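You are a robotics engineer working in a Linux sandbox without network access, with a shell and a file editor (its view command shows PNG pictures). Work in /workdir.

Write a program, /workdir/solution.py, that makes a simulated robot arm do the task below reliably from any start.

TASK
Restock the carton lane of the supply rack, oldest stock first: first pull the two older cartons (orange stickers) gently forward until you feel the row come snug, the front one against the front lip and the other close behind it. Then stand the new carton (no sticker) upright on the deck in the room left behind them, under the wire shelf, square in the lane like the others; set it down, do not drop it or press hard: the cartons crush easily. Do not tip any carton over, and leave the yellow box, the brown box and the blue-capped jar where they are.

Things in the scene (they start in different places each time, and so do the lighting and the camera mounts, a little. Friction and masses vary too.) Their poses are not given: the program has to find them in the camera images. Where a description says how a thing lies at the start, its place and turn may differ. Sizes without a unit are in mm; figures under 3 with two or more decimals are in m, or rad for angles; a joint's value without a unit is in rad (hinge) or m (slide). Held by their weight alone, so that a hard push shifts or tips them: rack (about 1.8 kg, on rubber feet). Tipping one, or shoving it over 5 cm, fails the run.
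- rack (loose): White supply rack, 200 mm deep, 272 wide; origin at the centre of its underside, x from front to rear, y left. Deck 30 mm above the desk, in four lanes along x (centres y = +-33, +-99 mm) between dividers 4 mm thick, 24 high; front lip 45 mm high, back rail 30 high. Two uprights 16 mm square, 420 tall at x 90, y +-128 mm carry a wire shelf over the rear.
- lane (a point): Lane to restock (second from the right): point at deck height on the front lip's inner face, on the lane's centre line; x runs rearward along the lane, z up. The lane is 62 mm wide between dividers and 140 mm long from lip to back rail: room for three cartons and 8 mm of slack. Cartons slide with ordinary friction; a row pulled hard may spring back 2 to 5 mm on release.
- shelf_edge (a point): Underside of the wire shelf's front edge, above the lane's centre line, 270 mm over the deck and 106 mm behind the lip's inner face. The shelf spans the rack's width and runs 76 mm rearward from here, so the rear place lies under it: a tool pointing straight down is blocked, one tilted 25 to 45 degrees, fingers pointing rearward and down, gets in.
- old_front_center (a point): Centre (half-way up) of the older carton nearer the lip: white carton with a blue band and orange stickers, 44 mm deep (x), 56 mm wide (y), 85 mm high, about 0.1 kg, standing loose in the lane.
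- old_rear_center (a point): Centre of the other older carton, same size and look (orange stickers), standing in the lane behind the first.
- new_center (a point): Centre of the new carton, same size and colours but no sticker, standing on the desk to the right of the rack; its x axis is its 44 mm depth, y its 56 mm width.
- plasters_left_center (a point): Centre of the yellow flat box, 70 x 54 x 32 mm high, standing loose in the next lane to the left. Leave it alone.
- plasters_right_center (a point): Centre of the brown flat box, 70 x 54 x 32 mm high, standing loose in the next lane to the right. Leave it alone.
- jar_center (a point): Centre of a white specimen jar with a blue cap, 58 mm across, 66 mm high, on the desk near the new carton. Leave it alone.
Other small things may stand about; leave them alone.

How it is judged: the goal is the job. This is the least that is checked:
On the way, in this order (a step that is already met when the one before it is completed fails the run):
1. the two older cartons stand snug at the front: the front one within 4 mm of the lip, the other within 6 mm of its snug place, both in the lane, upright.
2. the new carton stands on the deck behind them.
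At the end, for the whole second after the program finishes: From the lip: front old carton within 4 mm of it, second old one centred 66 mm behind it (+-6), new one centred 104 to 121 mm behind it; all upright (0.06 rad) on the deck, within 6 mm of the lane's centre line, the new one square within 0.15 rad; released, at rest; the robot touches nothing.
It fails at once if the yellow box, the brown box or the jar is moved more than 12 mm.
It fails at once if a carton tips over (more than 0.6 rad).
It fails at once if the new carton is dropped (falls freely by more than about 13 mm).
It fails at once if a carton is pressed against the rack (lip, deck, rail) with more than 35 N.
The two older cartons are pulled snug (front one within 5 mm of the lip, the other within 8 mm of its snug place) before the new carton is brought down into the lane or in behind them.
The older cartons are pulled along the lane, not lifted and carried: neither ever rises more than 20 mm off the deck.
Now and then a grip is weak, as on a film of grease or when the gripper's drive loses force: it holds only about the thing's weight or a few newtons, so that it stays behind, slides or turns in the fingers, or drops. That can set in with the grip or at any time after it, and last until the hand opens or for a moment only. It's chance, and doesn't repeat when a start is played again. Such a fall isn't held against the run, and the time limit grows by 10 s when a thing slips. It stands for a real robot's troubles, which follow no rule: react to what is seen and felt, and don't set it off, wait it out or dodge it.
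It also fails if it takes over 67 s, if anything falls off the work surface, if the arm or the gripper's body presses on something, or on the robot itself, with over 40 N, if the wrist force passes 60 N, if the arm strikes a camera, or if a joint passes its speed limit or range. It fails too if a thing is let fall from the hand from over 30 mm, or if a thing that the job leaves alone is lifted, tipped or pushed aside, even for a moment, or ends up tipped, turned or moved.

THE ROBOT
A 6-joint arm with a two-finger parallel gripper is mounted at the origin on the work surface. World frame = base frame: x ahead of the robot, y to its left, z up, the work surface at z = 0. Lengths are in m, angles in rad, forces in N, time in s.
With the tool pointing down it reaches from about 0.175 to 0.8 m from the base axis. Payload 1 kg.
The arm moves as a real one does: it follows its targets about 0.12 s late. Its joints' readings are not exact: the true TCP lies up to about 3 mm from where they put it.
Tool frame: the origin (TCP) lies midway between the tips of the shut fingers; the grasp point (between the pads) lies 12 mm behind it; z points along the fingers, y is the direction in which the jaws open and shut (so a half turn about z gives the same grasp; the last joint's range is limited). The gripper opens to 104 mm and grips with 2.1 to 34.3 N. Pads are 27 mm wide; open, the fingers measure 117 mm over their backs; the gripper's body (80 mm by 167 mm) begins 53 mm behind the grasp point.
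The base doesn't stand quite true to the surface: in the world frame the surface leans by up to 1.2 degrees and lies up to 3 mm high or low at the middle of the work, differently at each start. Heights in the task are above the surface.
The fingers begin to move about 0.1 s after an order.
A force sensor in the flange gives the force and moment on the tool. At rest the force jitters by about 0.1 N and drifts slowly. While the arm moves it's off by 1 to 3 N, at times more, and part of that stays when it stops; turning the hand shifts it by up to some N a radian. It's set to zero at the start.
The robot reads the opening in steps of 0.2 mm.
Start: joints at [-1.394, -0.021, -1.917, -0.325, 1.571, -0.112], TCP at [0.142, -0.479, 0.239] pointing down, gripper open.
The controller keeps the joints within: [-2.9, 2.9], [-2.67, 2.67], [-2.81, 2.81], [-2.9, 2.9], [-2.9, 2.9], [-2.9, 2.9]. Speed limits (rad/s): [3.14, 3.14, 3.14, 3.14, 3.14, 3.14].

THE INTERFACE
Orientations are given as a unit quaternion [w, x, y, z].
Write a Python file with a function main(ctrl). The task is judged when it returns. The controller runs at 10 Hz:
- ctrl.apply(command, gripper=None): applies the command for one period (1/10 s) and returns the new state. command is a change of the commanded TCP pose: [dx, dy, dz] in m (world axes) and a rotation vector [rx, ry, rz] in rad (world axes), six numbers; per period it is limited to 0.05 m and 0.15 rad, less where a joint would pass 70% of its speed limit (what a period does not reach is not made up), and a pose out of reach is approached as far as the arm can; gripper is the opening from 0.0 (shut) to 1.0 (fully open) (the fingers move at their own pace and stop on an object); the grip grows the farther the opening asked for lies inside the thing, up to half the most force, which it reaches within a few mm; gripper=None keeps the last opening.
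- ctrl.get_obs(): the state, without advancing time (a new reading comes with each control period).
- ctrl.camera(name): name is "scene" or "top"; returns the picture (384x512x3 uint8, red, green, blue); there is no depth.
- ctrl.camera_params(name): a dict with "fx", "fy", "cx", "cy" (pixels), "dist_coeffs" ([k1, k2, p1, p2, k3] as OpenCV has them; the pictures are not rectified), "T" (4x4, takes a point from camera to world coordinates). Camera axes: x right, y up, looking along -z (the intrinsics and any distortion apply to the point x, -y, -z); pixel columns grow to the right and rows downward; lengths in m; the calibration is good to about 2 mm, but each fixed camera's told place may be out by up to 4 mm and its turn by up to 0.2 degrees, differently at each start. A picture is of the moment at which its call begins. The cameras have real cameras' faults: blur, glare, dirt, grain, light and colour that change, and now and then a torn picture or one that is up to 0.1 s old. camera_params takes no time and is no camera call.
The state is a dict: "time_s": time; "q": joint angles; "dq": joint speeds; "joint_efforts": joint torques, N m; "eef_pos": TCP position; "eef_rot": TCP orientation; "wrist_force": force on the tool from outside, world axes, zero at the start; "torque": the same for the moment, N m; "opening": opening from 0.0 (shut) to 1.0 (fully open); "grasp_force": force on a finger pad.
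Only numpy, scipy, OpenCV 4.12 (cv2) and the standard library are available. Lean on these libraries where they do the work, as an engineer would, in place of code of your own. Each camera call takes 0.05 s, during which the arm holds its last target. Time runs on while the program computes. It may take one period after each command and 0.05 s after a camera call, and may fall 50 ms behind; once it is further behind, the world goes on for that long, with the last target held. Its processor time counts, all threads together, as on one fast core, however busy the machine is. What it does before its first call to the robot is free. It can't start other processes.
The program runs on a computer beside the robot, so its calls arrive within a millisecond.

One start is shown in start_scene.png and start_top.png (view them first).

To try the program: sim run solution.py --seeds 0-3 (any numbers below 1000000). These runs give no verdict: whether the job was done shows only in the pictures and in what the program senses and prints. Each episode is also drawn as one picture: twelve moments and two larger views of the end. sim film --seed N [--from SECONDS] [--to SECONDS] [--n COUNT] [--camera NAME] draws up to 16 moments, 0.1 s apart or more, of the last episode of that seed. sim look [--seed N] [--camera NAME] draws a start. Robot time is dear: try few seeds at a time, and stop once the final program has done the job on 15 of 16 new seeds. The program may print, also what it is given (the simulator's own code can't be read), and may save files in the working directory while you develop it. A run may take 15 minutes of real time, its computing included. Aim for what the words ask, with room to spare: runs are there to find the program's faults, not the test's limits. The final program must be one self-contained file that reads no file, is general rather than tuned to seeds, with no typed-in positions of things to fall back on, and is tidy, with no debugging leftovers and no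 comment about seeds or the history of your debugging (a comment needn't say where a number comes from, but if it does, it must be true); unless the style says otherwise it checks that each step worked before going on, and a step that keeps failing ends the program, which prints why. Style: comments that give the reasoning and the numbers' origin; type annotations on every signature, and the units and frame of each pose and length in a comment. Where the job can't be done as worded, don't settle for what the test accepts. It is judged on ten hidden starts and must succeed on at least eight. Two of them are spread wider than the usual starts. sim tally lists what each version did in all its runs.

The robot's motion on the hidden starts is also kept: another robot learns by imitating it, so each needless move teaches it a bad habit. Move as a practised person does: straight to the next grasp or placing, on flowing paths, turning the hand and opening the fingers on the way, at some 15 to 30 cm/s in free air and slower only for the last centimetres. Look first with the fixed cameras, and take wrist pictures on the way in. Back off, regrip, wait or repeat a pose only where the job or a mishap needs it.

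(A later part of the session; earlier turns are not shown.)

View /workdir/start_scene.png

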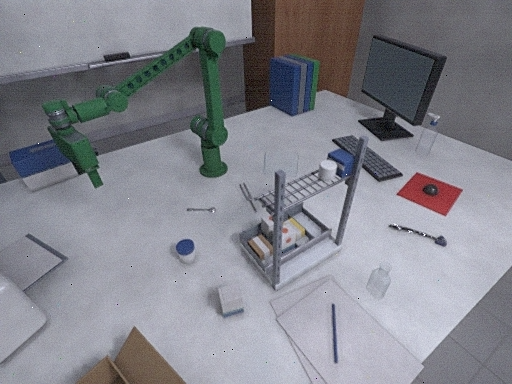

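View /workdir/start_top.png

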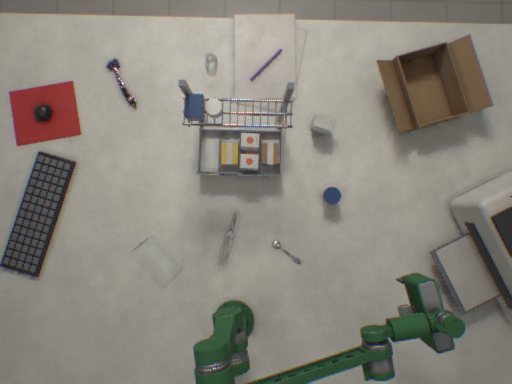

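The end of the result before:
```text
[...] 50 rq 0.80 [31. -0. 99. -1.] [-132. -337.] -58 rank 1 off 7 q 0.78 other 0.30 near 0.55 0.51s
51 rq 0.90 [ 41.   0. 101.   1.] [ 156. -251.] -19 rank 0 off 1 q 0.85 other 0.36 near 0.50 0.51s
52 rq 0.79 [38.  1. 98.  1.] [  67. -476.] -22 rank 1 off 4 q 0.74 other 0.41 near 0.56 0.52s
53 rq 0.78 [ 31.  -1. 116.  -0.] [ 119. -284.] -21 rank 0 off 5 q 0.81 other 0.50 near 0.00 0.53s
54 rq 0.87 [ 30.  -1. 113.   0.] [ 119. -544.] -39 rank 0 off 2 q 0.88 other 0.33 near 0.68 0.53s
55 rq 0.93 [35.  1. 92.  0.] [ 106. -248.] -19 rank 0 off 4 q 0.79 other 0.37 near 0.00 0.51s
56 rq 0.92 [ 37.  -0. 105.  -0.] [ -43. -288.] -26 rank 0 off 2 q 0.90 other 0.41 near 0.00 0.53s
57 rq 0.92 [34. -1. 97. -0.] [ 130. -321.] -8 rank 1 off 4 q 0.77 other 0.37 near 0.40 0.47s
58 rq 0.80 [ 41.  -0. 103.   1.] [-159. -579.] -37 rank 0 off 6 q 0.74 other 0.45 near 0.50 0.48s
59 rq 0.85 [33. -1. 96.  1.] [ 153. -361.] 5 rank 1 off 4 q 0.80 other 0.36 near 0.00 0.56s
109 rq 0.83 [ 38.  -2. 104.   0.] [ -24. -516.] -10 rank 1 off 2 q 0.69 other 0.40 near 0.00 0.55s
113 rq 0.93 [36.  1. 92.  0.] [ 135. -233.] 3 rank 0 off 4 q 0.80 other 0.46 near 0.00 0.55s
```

```bash
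cd /workdir && cat -n solution.py
```

```bash
cd /workdir && cat dev/t10.py; cat dev/grab.py; sim tally | tail -30
```

```text
     1	"""Restock the carton lane: pull the two older cartons snug, then stand the new one behind them.
     2	
     3	Two fixed cameras give the poses of the rack and the cartons, by fitting their edges. The
     4	cameras and the arm disagree by several mm, more than the lane's slack, so every contact is
     5	made by feel, and the pulled carton serves to tie the pictures to the arm's own readings.
     6	
     7	Units are m, rad, N and s. Frames:
     8	  world   the robot's base: x ahead, y left, z up.
     9	  lane    origin on the deck at the lip's inner face, on the centre line; x rearward, z up.
    10	  rack    origin at the centre of the underside; axes as the lane's.
    11	  carton  origin at the centre of the underside; x along the depth, y along the width, z up.
    12	  tool    origin at the TCP; z along the fingers, y along the jaws' travel.
    13	"""
    14	from __future__ import annotations
    15	
    16	from dataclasses import dataclass
    17	from itertools import product
    18	from typing import Any, Callable, Sequence
    19	
    20	import cv2
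    21	import numpy as np
    22	from numpy.typing import ArrayLike
    23	from scipy import ndimage, optimize
    24	from scipy.spatial.transform import Rotation
    25	
    26	cv2.setNumThreads(1)  # all threads' processor time counts, so more of them gain nothing
    27	
    28	Array = np.ndarray
    29	MM = 1e-3
    30	
    31	# Sizes in m, from the task description unless a comment says otherwise.
    32	DEPTH, WIDTH, HEIGHT = 44 * MM, 56 * MM, 85 * MM  # a carton
    33	LANE_IN_RACK = np.array([-94, -33, 30]) * MM  # rack frame; x was measured on snug rows
    34	RAIL_HEIGHT, DIVIDER_HEIGHT = 30 * MM, 24 * MM  # above the deck
    35	SIDE_SLACK = 3 * MM  # how far a carton can stand off the lane's centre line
    36	SNUG_X = DEPTH * np.array([0.5, 1.5, 2.5])  # lane frame: centres of a snug row of three
    37	BAND_Z = 16 * MM  # carton frame: middle of the blue band, measured in pictures
    38	
    39	
    40	class Failure(Exception):
    41	    """A step could not be done; the message says why."""
    42	
    43	
    44	@dataclass(frozen=True)
    45	class Pose:
    46	    """A frame inside another (the world, unless stated): origin p in m, rotation matrix r."""
    47	
    48	    p: Array
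    49	    r: Array
    50	
    51	    def at(self, points: ArrayLike) -> Array:
    52	        """Points (m) given in this frame, in the outer frame."""
    53	        return np.asarray(points) @ self.r.T + self.p
    54	
    55	    def local(self, points: ArrayLike) -> Array:
    56	        """Points (m) given in the outer frame, in this frame."""
    57	        return (np.asarray(points) - self.p) @ self.r
    58	
    59	    def moved(self, x: float = 0.0, y: float = 0.0, z: float = 0.0) -> Pose:
    60	        """This frame shifted along its own axes, m."""
    61	        return Pose(self.at([x, y, z]), self.r)
    62	
    63	    def turned(self, angle: float) -> Pose:
    64	        """This frame turned about its own z axis, rad."""
    65	        return Pose(self.p, self.r @ turn(z=angle))
    66	
    67	    def inverse(self) -> Pose:
    68	        """The outer frame inside this one."""
    69	        return Pose(-self.p @ self.r, self.r.T)
    70	
    71	    def __matmul__(self, inner: Pose) -> Pose:
    72	        """A pose given in this frame, in the outer frame."""
    73	        return Pose(self.at(inner.p), self.r @ inner.r)
    74	
    75	
    76	X, Y, Z = np.eye(3)
    77	WORLD = Pose(np.zeros(3), np.eye(3))
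    78	
    79	
    80	def turn(x: float = 0.0, y: float = 0.0, z: float = 0.0) -> Array:
    81	    """Rotation matrix of a rotation vector, rad."""
    82	    return cv2.Rodrigues(np.array([x, y, z], float))[0]
    83	
    84	
    85	# ---------------------------------------------------------------------------------------------
    86	# Pictures and line fitting
    87	# ---------------------------------------------------------------------------------------------
    88	
    89	# How a model line shows in a picture: a step up in brightness toward its `side`, a step of
    90	# either sign, a thin dark line, a thin line that is dark or glints, or a thin blue band.
    91	STEP, EITHER, DARK, THIN, BLUE = range(5)
    92	TOP, SCENE = 0, 1  # the cameras' places in a list of views
    93	
    94	
    95	@dataclass(frozen=True)
    96	class Lines:
    97	    """Straight pieces of a model: ends a and b (m) and a direction across, in its own frame."""
    98	
    99	    a: Array
   100	    b: Array
   101	    side: Array
   102	    kind: Array
   103	
   104	    @staticmethod
   105	    def cut(rows: Sequence[tuple], piece_mm: float) -> Lines:
   106	        """From rows (a in mm, b in mm, side, kind). Short pieces let a hidden part drop out."""
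   107	        pieces = []
   108	        for a, b, side, kind in rows:
   109	            count = max(1, round(np.linalg.norm(np.subtract(b, a)) / piece_mm))
   110	            ends = np.linspace(a, b, count + 1) * MM
   111	            pieces += [(ends[i], ends[i + 1], side, kind) for i in range(count)]
   112	        return Lines(*(np.array(column) for column in zip(*pieces)))
   113	
   114	
   115	class View:
   116	    """One camera's picture, its geometry, and the filtered maps that lines are sought in."""
   117	
   118	    def __init__(self, frames: Sequence[Array], params: dict, shift: Array) -> None:
   119	        """From three frames; shift is a correction (m, world) to the camera's told place."""
   120	        k = np.array([[params["fx"], 0, params["cx"]], [0, params["fy"], params["cy"]], [0, 0, 1]])
   121	        to_world = np.asarray(params["T"])
   122	        self.eye = to_world[:3, 3] + shift
   123	        self.matrix = k @ np.diag([1, -1, -1]) @ to_world[:3, :3].T
   124	
   125	        # The median of three frames drops a torn one and some of the grain.
   126	        first, second, third = frames
   127	        picture = np.clip(third, np.minimum(first, second), np.maximum(first, second))
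   128	        if np.any(params["dist_coeffs"]):
   129	            picture = cv2.undistort(picture, k, np.asarray(params["dist_coeffs"]))
   130	        rgb = picture.astype(np.float32)
   131	
   132	        # Colour is read from log ratios, which shadows leave alone. A top-hat keeps only small
   133	        # patches, which removes the light's own tint and large things such as the jar's cap.
   134	        red, green, blue = cv2.split(np.log(cv2.GaussianBlur(rgb, (0, 0), 0.8) + 10))
   135	        self.orange, self.blue = red - green, blue - red
   136	        self.band = cv2.morphologyEx((blue + green) / 2 - red, cv2.MORPH_TOPHAT, np.ones((7, 7)))
   137	        self.band -= cv2.blur(self.band, (31, 31))
   138	
   139	        # Blur mixes light, not pixel values: squaring undoes the gamma so edges stay in place.
   140	        light = cv2.GaussianBlur(cv2.cvtColor(rgb, cv2.COLOR_RGB2GRAY) ** 2, (0, 0), 0.7)
   141	        level = cv2.blur(light, (15, 15)) + 50
   142	        self.maps = cv2.merge([cv2.Sobel(light, -1, 1, 0) / (8 * level),
   143	                               cv2.Sobel(light, -1, 0, 1) / (8 * level),
   144	                               cv2.Laplacian(light, -1) / level, self.band])
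   145	
   146	    def project(self, points: Array) -> Array:
   147	        """Pixels (column, row) of points (m, world)."""
   148	        h = (points - self.eye) @ self.matrix.T
   149	        return h[..., :2] / h[..., 2:]
   150	
   151	    def meet(self, pixel: Sequence[float], plane: Pose, height: float) -> Array:
   152	        """World point where a pixel's ray is `height` m above the xy plane of `plane`."""
   153	        ray = np.linalg.solve(self.matrix, [pixel[0], pixel[1], 1.0])
   154	        return self.eye + ray * (height - plane.local(self.eye)[2]) / (ray @ plane.r[:, 2])
   155	
   156	    def evidence(self, lines: Lines, r: Array, p: Array, offsets: Array,
   157	                 samples: int) -> tuple[Array, Array, Array]:
   158	        """How strongly each line shows, with the model turned by r and placed at each of p.
   159	
   160	        p is (n, 3), m, world; offsets are pixels across the line. Returns the strength
   161	        (n, lines, offsets), and each line's middle and unit normal in the picture.
   162	        """
   163	        a, b, beside = (self.project(q @ r.T + p[:, None])
   164	                        for q in (lines.a, lines.b, lines.a + lines.side * MM))
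   165	        normal = (b - a)[..., ::-1] * [-1, 1]
   166	        normal /= np.linalg.norm(normal, axis=-1, keepdims=True) + 1e-9
   167	        normal *= np.sign(np.sum((beside - a) * normal, axis=-1, keepdims=True))
   168	        start = (a[:, :, None] + normal[:, :, None] * offsets[:, None]).astype(np.float32)
   169	        run = (b - a).astype(np.float32)[:, :, None]
   170	        mean = sum(cv2.remap(self.maps, (start + run * ((i + 0.5) / samples))
   171	                             .reshape(len(p), -1, 2), None, cv2.INTER_LINEAR)
   172	                   for i in range(samples)).reshape(*start.shape[:3], 4) / samples
   173	        slope = mean[..., 0] * normal[..., :1] + mean[..., 1] * normal[..., 1:]
   174	        ridge, band = mean[..., 2], mean[..., 3]
   175	        strength = np.choose(lines.kind[:, None], [slope, abs(slope), ridge, abs(ridge), band])
   176	        return strength, (a + b) / 2, normal
   177	
   178	
   179	CLEAR_LINE = 0.06  # strength of a plainly visible line; the desk's grain gives about 0.01
   180	
   181	
   182	def match(view: View, lines: Lines, r: Array, p: Array) -> Array:
   183	    """Share of the lines that show (up to 1), for the model turned by r at each of p (m, world)."""
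   184	    strength = view.evidence(lines, r, p, np.zeros(1), 3)[0][..., 0]
   185	    return np.tanh(strength / CLEAR_LINE).mean(axis=1)
   186	
   187	
   188	def fit_lines(views: Sequence[View], model: Callable[[View, Pose], Lines],
   189	              place: Callable[[Array, int], Pose], start: Array, spread: Array,
   190	              windows: Sequence[float]) -> Array:
   191	    """Parameters x that lay the model, posed at place(x, view number), on the pictures.
   192	
   193	    Each line is drawn to the evidence inside a window (pixels) that narrows from round to
   194	    round; a line with faint or scattered evidence counts for little. spread is the standard
   195	    deviation of a prior on x about start.
   196	    """
   197	    offsets = np.linspace(-6, 6, 37)
   198	    x = start
   199	    models = [model(view, place(x, i)) for i, view in enumerate(views)]
   200	    for window in windows:
   201	        targets = []
   202	        for i, (view, lines) in enumerate(zip(views, models)):
   203	            pose = place(x, i)
   204	            strength, middle, normal = (
   205	                q[0] for q in view.evidence(lines, pose.r, pose.p[None], offsets, 8))
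   206	            strength = np.maximum(strength, 0)
   207	            nearness = np.exp(-0.5 * (offsets / window) ** 2)
   208	            share = strength ** 3 * nearness + 1e-12
   209	            share /= share.sum(axis=1, keepdims=True)
   210	            # Dividing out the window's own pull toward zero makes the rounds converge quickly.
   211	            offset = share @ offsets * (1 + 0.3 / window ** 2)
   212	            scatter = share @ offsets ** 2 - (share @ offsets) ** 2
   213	            weight = np.tanh((strength * nearness).max(axis=1) / CLEAR_LINE)
   214	            weight /= np.sqrt(scatter + 0.05) * np.hypot(1, offset / window)
   215	            targets.append(((lines.a + lines.b) / 2, middle + normal * offset[:, None],
   216	                            normal * weight[:, None]))
   217	
   218	        def residuals(trial: Array) -> Array:
   219	            misses = [np.sum((view.project(place(trial, i).at(points)) - seen) * pull, axis=1)
   220	                      for i, (view, (points, seen, pull)) in enumerate(zip(views, targets))]
   221	            return np.concatenate(misses + [(trial - start) / spread])
   222	
   223	        # The problem is nearly linear, so one Gauss-Newton step a round is enough.
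   224	        jacobian = optimize.approx_fprime(x, residuals, 1e-6)
   225	        x = x - np.linalg.lstsq(jacobian, residuals(x), rcond=None)[0]
   226	    return x
   227	
   228	
   229	# ---------------------------------------------------------------------------------------------
   230	# Finding the rack and the cartons
   231	# ---------------------------------------------------------------------------------------------
   232	
   233	def rack_lines(view: View, rack: Pose) -> Lines:
   234	    """The rack's lines that stand out from this viewpoint whatever the light (mm, rack frame).
   235	
   236	    Sizes are the task's; the wires' places and the lip's x were measured in pictures.
   237	    """
   238	    eye = rack.local(view.eye) / MM
   239	    overhead = eye[2] > 2 * np.hypot(eye[0], eye[1])
   240	    rows = [((x, -125, 303), (x, 35, 303), X, THIN if overhead else DARK) for x in (13, 48, 83)]
   241	    for y in (-128, 128):  # the dark uprights' outlines; from above, only their tops are free
   242	        across = np.cross(Z, [90, y, 0] - eye)
   243	        across /= np.linalg.norm(across)
   244	        for side in (across, -across):
   245	            cx, cy = [90, y] + 8 * np.sign(side[:2])
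   246	            rows.append(((cx, cy, 350 if overhead else 40), (cx, cy, 415), side, STEP))
   247	    if overhead:
   248	        rows += [((20, y, 306), (78, y, 306), Y, THIN) for y in range(-120, 41, 20)]
   249	        rows += [((-100, -130, 60), (-100, 130, 60), -X, STEP),  # lip
   250	                 ((-85, 134, 54), (25, 134, 54), Y, STEP),  # dividers not hidden by cartons
   251	                 ((-85, 66, 46), (25, 66, 46), Y, DARK),
   252	                 ((-85, -134, 54), (25, -134, 54), -Y, STEP)]
   253	    else:
   254	        rows += [((-98, -132, 75), (-98, -70, 75), -X, STEP),  # lip: top edge, then both ends
   255	                 ((-98, 80, 75), (-98, 132, 75), -X, STEP),
   256	                 ((-100, -136, 35), (-100, -136, 72), -Y, STEP),
   257	                 ((-96, 136, 56), (-96, 136, 74), Y, STEP),
   258	                 ((-85, 132, 54), (25, 132, 54), Y, STEP),  # outer dividers
   259	                 ((-90, -134, 30), (35, -134, 30), -Z, STEP),
   260	                 ((100, -110, 30), (100, 110, 30), Z, STEP)]  # deck's rear edge
   261	    return Lines.cut(rows, 35)
   262	
   263	
   264	def carton_lines(view: View, carton: Pose) -> Lines:
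   265	    """The edges and blue band of the carton's faces that look toward the camera (carton frame)."""
   266	    half = np.array([DEPTH, WIDTH, HEIGHT]) / 2 / MM
   267	    centre, axes = half * Z, np.eye(3)
   268	    eye = carton.local(view.eye) / MM - centre
   269	    facing = (abs(eye) - half) / np.linalg.norm(eye) * np.sign(eye)  # sine of each face's slant
   270	    rows = []
< truncated lines 271-697 >
...7	
   698	    # ----- Moves shared by the steps
   699	
   700	    def reach(self, grasp: Pose, leave: Sequence[Via]) -> None:
   701	        """Go by way of `leave` to a TCP pose (world), coming in along the open fingers."""
   702	        arm, lane = self.arm, self.lane
   703	        approach = [Via(grasp.moved(z=-STAND_OFF), TRAVEL_SPEED, 0.04), Via(grasp, NEAR_SPEED)]
   704	        path = plan(arm.target, [*leave, *approach], 0.0)
   705	        if min(rack_clearance(lane, pose) for pose in path) < ENOUGH_ROOM:
   706	            # Curve round the front of the upright and the shelf's corner.
   707	            start, end = (leave[-1].pose if leave else arm.target), approach[0].pose
   708	            here, there = lane.local([start.p, end.p])
   709	            gate = lane.at([min(here[0], there[0]) + 0.02, GATE_Y, (here[2] + there[2]) / 2])
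   710	            halfway = turn(*difference(end, start)[3:] / 2) @ start.r
   711	            if min(here[1], there[1]) < GATE_Y < max(here[1], there[1]):
   712	                approach.insert(0, Via(Pose(gate, halfway), TRAVEL_SPEED, 0.08))
   713	        arm.glide([*leave, *approach], OPEN_GAP)
   714	
   715	    def back_out(self, distance: float = STAND_OFF) -> list[Via]:
   716	        """The way out from a released carton: distance (m) back along the fingers."""
   717	        return [Via(self.arm.target.moved(z=-distance), NEAR_SPEED, 0.04)]
   718	
   719	    def holding(self) -> bool:
   720	        """Whether the pads stand a carton's width apart."""
   721	        return abs(self.arm.gap - WIDTH) < 3 * MM
   722	
   723	    def check_hold(self) -> None:
   724	        """Raise a Mishap if the carton has left the fingers."""
   725	        if not self.holding():
   726	            raise Mishap("the carton is not in the fingers")
   727	
   728	    def grip(self) -> None:
   729	        """Close on a carton; if the grip feels weak, let go and take hold again."""
   730	        arm, frame = self.arm, self.arm.target
   731	        for _ in range(TRIES):
   732	            for _ in range(2):
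   733	                arm.nudge(frame, gap=WIDTH + 10 * MM)
   734	            arm.tare()
   735	            # Dividers keep a carton from centring itself, so the hand gives way instead.
   736	            for gap in (WIDTH + 3 * MM, WIDTH - 2 * MM, *[SHUT_GAP] * 4):
   737	                arm.nudge(frame, (0, give_way(arm.force(frame)[1]), 0), gap)
   738	                if self.holding() and arm.state["grasp_force"] > FIRM_GRIP:
   739	                    return
   740	            self.check_hold()
   741	        raise Failure("the gripper will not take a firm hold")
   742	
   743	    def release(self, ease: ArrayLike) -> None:
   744	        """Take the load off by the shift `ease` (m, lane frame), then open the fingers."""
   745	        self.arm.nudge(self.lane, ease)
   746	        for _ in range(2):
   747	            self.arm.nudge(self.lane, gap=OPEN_GAP)
   748	
   749	    def held(self, frame: Pose) -> Array:
   750	        """Where the new carton's underside is if it has not slipped, m, in `frame`."""
   751	        return frame.local((self.arm.pose @ CARRY_GRIP.inverse()).p)
   752	
   753	    def carry(self, way: Sequence[Via], end_speed: float) -> None:
   754	        """Take the new carton through poses of its own (world), ending at end_speed (m/s)."""
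   755	        vias = [Via(via.pose @ CARRY_GRIP, via.speed, via.blend) for via in way]
   756	        self.arm.glide(vias, end_speed=end_speed, watch=self.check_hold)
   757	
   758	    def lower(self, floor: Pose) -> bool:
   759	        """Lower the new carton to the xy plane of `floor` (world); True if it is felt to land.
   760	
   761	        The floor's height is known to some 5 mm. A slack grip feels nothing, hence the limit.
   762	        """
   763	        arm = self.arm
   764	        while self.held(floor)[2] > -6 * MM:
   765	            stride = np.clip(0.35 * (self.held(floor)[2] - 6 * MM), CREEP, 3 * MM)
   766	            arm.nudge(floor, (0, give_way(arm.force(floor)[1]), -stride))
   767	            self.check_hold()
   768	            if arm.force(floor)[2] > LANDED_FORCE:
   769	                return True
   770	        return False
   771	
   772	    # ----- The steps
   773	
   774	    def pull_row(self) -> bool:
   775	        """Slide the gripped rear carton forward, and so the front one; True if it feels snug."""
   776	        arm, lane = self.arm, self.lane
   777	        left = self.old[1, 0] - SNUG_X[1]  # m still to go, by the picture
   778	        end = lane.local(arm.pose.p)[0] - left
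   779	        while left > -8 * MM and self.holding():
   780	            stride = np.clip(0.25 * (left - 5 * MM), CREEP, 5 * MM)
   781	            _, sideways, up = arm.force(lane)
   782	            arm.nudge(lane, (-stride, give_way(sideways), give_way(max(0.0, up - 1))))
   783	            left = lane.local(arm.pose.p)[0] - end
   784	            # Resistance well short of the end is friction, unless it is much stronger.
   785	            nearly_there = left < 6 * MM
   786	            if arm.force(lane)[0] > (SNUG_FORCE if nearly_there else 2.5 * SNUG_FORCE):
   787	                return nearly_there
   788	        return False
   789	
   790	    def check_row(self, felt_snug: bool, held_y: float) -> bool:
   791	        """Whether the row is snug, the fingers having let go of it at held_y (m, lane frame)."""
   792	        old = find_old_cartons(self.look(TOP), self.lane)
   793	        if old is None:
   794	            if not felt_snug:
   795	                raise Failure("the older cartons neither felt snug nor can be seen in the lane")
   796	            self.centre_y = held_y
   797	            return True
   798	        # The rear carton stands where the fingers held it, so its offset from the centre line
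   799	        # in the picture tells where that line is for the arm.
   800	        self.old = old
   801	        self.centre_y = held_y - np.clip(old[1, 1], -SIDE_SLACK, SIDE_SLACK)
   802	        print(f"Older cartons seen {old[0, 0] / MM:.1f} and {old[1, 0] / MM:.1f} mm behind the lip;"
   803	              f" the row {'felt' if felt_snug else 'did not feel'} snug.")
   804	        # The picture gives the gap between them well, but the lip's place only to 3 mm, so it
   805	        # overrules a row that felt snug only when the front carton is clearly short of the lip.
   806	        at_lip = old[0, 0] - SNUG_X[0] < (5 * MM if felt_snug else 3 * MM)
   807	        return bool(at_lip and old[1, 0] - old[0, 0] < DEPTH + 3 * MM)
   808	
   809	    def square_up(self) -> None:
   810	        """Turn the new carton to match a twisted grasp: the pads' friction would hold it askew."""
   811	        arm = self.arm
   812	        for gap in (WIDTH + 10 * MM, SHUT_GAP, SHUT_GAP, SHUT_GAP):
   813	            arm.nudge(self.lane, gap=gap)
   814	        arm.glide([Via(self.new.turned(self.twist) @ CARRY_GRIP, NEAR_SPEED)])
   815	        self.release((0, 0, 0))
   816	        arm.glide([Via(self.new @ CARRY_GRIP, NEAR_SPEED)])
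   817	        self.twist = 0.0
   818	
   819	    def bring_in(self) -> None:
   820	        """Carry the new carton to hang just behind its place, above the back rail.
   821	
   822	        Passing over the older cartons would take the hand into the shelf, so the carton comes
   823	        in from the right, already square, with the hand passing in front of the upright.
   824	        """
   825	        lane, x, y = self.lane, ENTRY_X, self.centre_y
   826	        start = self.held(lane)
   827	        way = [Via(self.lifted(self.new), NEAR_SPEED, 0.04)]
   828	        if start[1] < -WIDTH:
   829	            way += [Via(lane.moved(x, max(start[1], GATE_Y), CARRY_Z), TRAVEL_SPEED, 0.04),
   830	                    Via(lane.moved(x, y, CARRY_Z - 4 * MM), NEAR_SPEED, 0.01)]
   831	        way.append(Via(lane.moved(x - 3 * MM, y, CARRY_Z - 7 * MM), NEAR_SPEED / 4))
   832	        self.carry(way, CREEP / PERIOD)
   833	
   834	    def touch_row(self) -> None:
   835	        """Feel for the back of the row, then stand off 3 mm, near the middle of the 8 mm slack."""
   836	        arm, lane = self.arm, self.lane
   837	
   838	        def creep() -> None:
   839	            # Below the lip's top, a push cannot tip the row; the rail is still 10 mm lower.
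   840	            sink = lane.local((arm.target @ CARRY_GRIP.inverse()).p)[2] > RAIL_HEIGHT + 11 * MM
   841	            arm.nudge(lane, (-CREEP, 0, -CREEP * sink))
   842	            self.check_hold()
   843	
   844	        creep()
   845	        creep()
   846	        arm.tare()
   847	        while abs(arm.moment(lane)[1]) < TOUCH_MOMENT and self.held(lane)[0] > SNUG_X[2] - 9 * MM:
   848	            creep()
   849	        arm.nudge(lane, (arm.lag(lane)[0] + 3 * MM, 0, 0))
   850	
   851	    def set_down(self) -> None:
   852	        """Stand the new carton on the deck behind the row and let go."""
   853	        arm, lane = self.arm, self.lane
   854	        for _ in range(TRIES):
   855	            self.touch_row()
   856	            landed = self.lower(lane)
   857	            x, y, z = self.held(lane)
   858	            # Lower than a divider could stop it, it is on the deck, even if it slid a little.
   859	            if landed and z < DIVIDER_HEIGHT - 8 * MM:
   860	                break
   861	            # A slack grip slides down the standing carton; the picture tells what that stands on.
   862	            arm.nudge(lane, (0, 0, arm.lag(lane)[2]))
   863	            if not landed and raised_band(self.look(SCENE), lane) is None:
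   864	                break
   865	            if not landed or z > RAIL_HEIGHT + 6 * MM:
   866	                raise Mishap("the new carton has slipped in the fingers")
   867	            # A divider under one side twists the hand about the fingers, by some 0.05 N m.
   868	            twist = arm.moment(arm.pose)[2]
   869	            aside = -np.sign(twist) * SIDE_SLACK if abs(twist) > 0.025 else 0.0
   870	            self.carry([Via(lane.moved(x + 3 * MM, y + aside, z + 15 * MM), NEAR_SPEED / 2)], 0.0)
   871	        else:
   872	            raise Mishap("the new carton will not go down between the dividers")
   873	        print(f"New carton set down {self.held(lane)[2] / MM:+.1f} mm from the expected height;"
   874	              f" the landing {'was' if landed else 'was not'} felt.")
   875	        self.release((0, 0, arm.lag(lane)[2]))
   876	
   877	    # ----- Putting things right
   878	
   879	    def put_back(self) -> None:
   880	        """Stand the new carton on the desk where it was, to take a fresh grip of it."""
   881	        lane = self.lane
   882	        x, y, z = self.held(lane)
   883	        turned = (self.arm.target @ CARRY_GRIP.inverse()).r
   884	        way = [Via(Pose(lane.at([x, y, max(z + 5 * MM, CARRY_Z)]), turned), NEAR_SPEED, 0.01)]
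   885	        if y > GATE_Y:
   886	            way.append(Via(lane.moved(ENTRY_X, GATE_Y, CARRY_Z), NEAR_SPEED, 0.04))
   887	        way += [Via(self.lifted(self.spot), TRAVEL_SPEED, 0.03),
   888	                Via(self.spot.moved(z=30 * MM), NEAR_SPEED)]  # it may hang up to 25 mm low
   889	        self.carry(way, 0.0)
   890	        self.arm.nudge(lane)
   891	        self.arm.tare()
   892	        self.lower(self.spot)
   893	        self.release((0, 0, self.arm.lag(lane)[2]))
   894	
   895	    def recover(self) -> bool:
   896	        """Free the hand, back off and look again; True if the new carton is in its place."""
   897	        arm, lane = self.arm, self.lane
   898	        if self.snug and self.holding():
   899	            try:
   900	                self.put_back()
   901	            except Mishap:
   902	                if self.holding():
   903	                    raise
   904	        x, y, _ = self.held(lane)
   905	        over_place = self.snug and abs(y - self.centre_y) < 8 * MM and x > SNUG_X[2] - 12 * MM
   906	        if arm.gap < OPEN_GAP - 12 * MM:
   907	            self.release(arm.lag(lane))
   908	        arm.glide(self.back_out(0.15))  # far enough to uncover the carton for the top camera
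   909	        if over_place:
   910	            height = raised_band(self.look(SCENE), lane)
   911	            if height is None:
   912	                return True
   913	            self.new = lane.moved(SNUG_X[2] + 5 * MM, self.centre_y, height)
   914	        elif self.snug:
   915	            views = [self.look(TOP), self.look(SCENE)]
   916	            self.aim_at(find_new_carton(views, lane))
   917	        elif (old := find_old_cartons(self.look(TOP), lane)) is not None:
   918	            self.old = old
   919	        return False
   920	
   921	    def run(self) -> None:
   922	        """Do the whole job, trying again after a mishap."""
   923	        arm, lane = self.arm, self.lane
   924	        leave: list[Via] = []
   925	        for _ in range(TRIES):
   926	            try:
   927	                if self.snug:
   928	                    self.reach(self.new @ CARRY_GRIP, leave)
   929	                else:
   930	                    self.reach(lane.moved(*self.old[1, :2]) @ PULL_GRIP, leave)
   931	                    self.grip()
   932	                    felt_snug = self.pull_row()
   933	                    held_y = lane.local(arm.pose.p)[1]
   934	                    self.release((arm.lag(lane)[0], 0, 0))
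   935	                    # The top camera sees the lane again once the hand is at the new carton.
   936	                    self.reach(self.new @ CARRY_GRIP, self.back_out())
   937	                    self.snug = self.check_row(felt_snug, held_y)
   938	                    if not self.snug:
   939	                        print("The row is not snug; pulling again.")
   940	                        leave = self.back_out()
   941	                        continue
   942	                if self.twist:
   943	                    self.square_up()
   944	                self.grip()
   945	                self.bring_in()
   946	                self.set_down()
   947	            except Mishap as mishap:
   948	                print(f"Mishap: {mishap}.")
   949	                if self.recover():
   950	                    print("The new carton slipped out over its place and is not caught above it.")
   951	                    return
   952	                leave = []
   953	            else:
   954	                arm.glide(self.back_out())
   955	                print("The lane is restocked.")
   956	                return
   957	        step = "standing the new carton in the lane" if self.snug else "pulling the row snug"
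   958	        raise Failure(f"{step} had not worked after {TRIES} tries")
   959	
   960	
   961	def main(ctrl: Any) -> None:
   962	    """Restock the lane, or print why it could not be done."""
   963	    try:
   964	        Job(ctrl).run()
   965	    except (Failure, Mishap) as reason:
   966	        print(f"Stopped: {reason}.")
```

```text
import pickle,glob,os,sys,time
exec(open('solution.py').read().replace('    quality, carton = max(fits','    FITS[:] = fits\n    quality, carton = max(fits')); FITS=[]
np.set_printoptions(precision=0,suppress=True); R=[]
for i in sorted(int(os.path.basename(f)[:-4]) for f in glob.glob("data/*.pkl")):
    if len(sys.argv)>1 and i<int(sys.argv[1]): continue
    d=pickle.load(open(f"data/{i}.pkl","rb")); vs=[View(d[c][:3],d[c+"_p"],np.zeros(3)) for c in ("top","scene")]
    try:
        lane,sh=find_lane(vs)
        for v,s in zip(vs,sh): v.eye=v.eye+s
        old=find_old_cartons(vs[0],lane); rk=lane.moved(*-LANE_IN_RACK)
        t=time.process_time(); c=find_new_carton(vs,lane); t=time.process_time()-t
    except Failure as e: print(i,"FAIL",e); continue
    desk=lane.moved(z=-.03); L=np.array(likely_places(vs,desk)); e=np.linalg.norm(L-desk.local(c.p),axis=1)
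    print(i,"rq %.2f"%np.mean([match(v,rack_lines(v,rk),rk.r,rk.p[None])[0] for v in vs]),old[:,:2].ravel()*1e3,lane.local(c.p)[:2]*1e3,int(np.degrees(difference(c,lane)[5])),"rank",e.argmin(),"off %.0f"%(e.min()*1e3),"q %.2f"%max(q for q,f in FITS),"other %.2f"%max([q for q,f in FITS if np.linalg.norm(f.p-c.p)>.06]+[0]),"near %.2f"%max([q for q,f in FITS if np.linalg.norm(f.p-c.p)<.06 and (np.linalg.norm(f.p-c.p)>.004 or abs(difference(f,c)[5])>.3)]+[0]),"%.2fs"%t)
import numpy as np, cv2, pickle, os, time
def main(ctrl):
    d={}
    for c in ("top","scene"):
        d[c]=[ctrl.camera(c) for _ in range(3)]
        d[c+"_p"]=ctrl.camera_params(c)
    d["obs"]=ctrl.get_obs()
    n=len(os.listdir("/workdir/data"))
    k=int(abs(d["top_p"]["T"][0][3]*1e7))
    pickle.dump(d,open(f"/workdir/data/s_{k}.pkl","wb"))
    print(k)
versions 1-2: 12 runs
version 3, dev/probe.py: 1 runs, on seeds 1; peak wrist force 0 N, highest fall 0 mm, largest shift of a thing to be left alone 0 mm
version 4, dev/try.py: 1 runs, on seeds 2; peak wrist force 6 N, highest fall 0 mm, largest shift of a thing to be left alone 0 mm
version 5, dev/try.py: 7 runs, on seeds 3-9; peak wrist force 16 N, highest fall 0 mm, largest shift of a thing to be left alone 0 mm
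version 6, dev/try.py: 3 runs, on seeds 3,7,9; peak wrist force 9 N, highest fall 0 mm, largest shift of a thing to be left alone 0 mm
version 7, dev/try.py: 6 runs, on seeds 20-25; peak wrist force 11 N, highest fall 0 mm, largest shift of a thing to be left alone 11 mm
version 8, dev/try.py: 2 runs, on seeds 21,24; peak wrist force 7 N, highest fall 0 mm, largest shift of a thing to be left alone 0 mm
version 9, dev/try2.py: 4 runs, on seeds 0,2,5,10; peak wrist force 12 N, highest fall 12 mm, largest shift of a thing to be left alone 0 mm
version 10, dev/grab.py: 32 runs, on seeds 30-59,109,113; peak wrist force 0 N, highest fall 0 mm, largest shift of a thing to be left alone 0 mm
version 11, dev/try2.py: 3 runs, on seeds 43,45,47; peak wrist force 8 N, highest fall 28 mm, largest shift of a thing to be left alone 1 mm
version 12, dev/try2.py: 1 runs, on seeds 43; peak wrist force 7 N, highest fall 0 mm, largest shift of a thing to be left alone 0 mm
version 13, solution.py: 16 runs, on seeds 100-115; peak wrist force 9 N, highest fall 0 mm, largest shift of a thing to be left alone 1 mm
version 14, dev/try.py: 2 runs, on seeds 100,102; peak wrist force 8 N, highest fall 0 mm, largest shift of a thing to be left alone 0 mm
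The program as it stands hasn't run.
```

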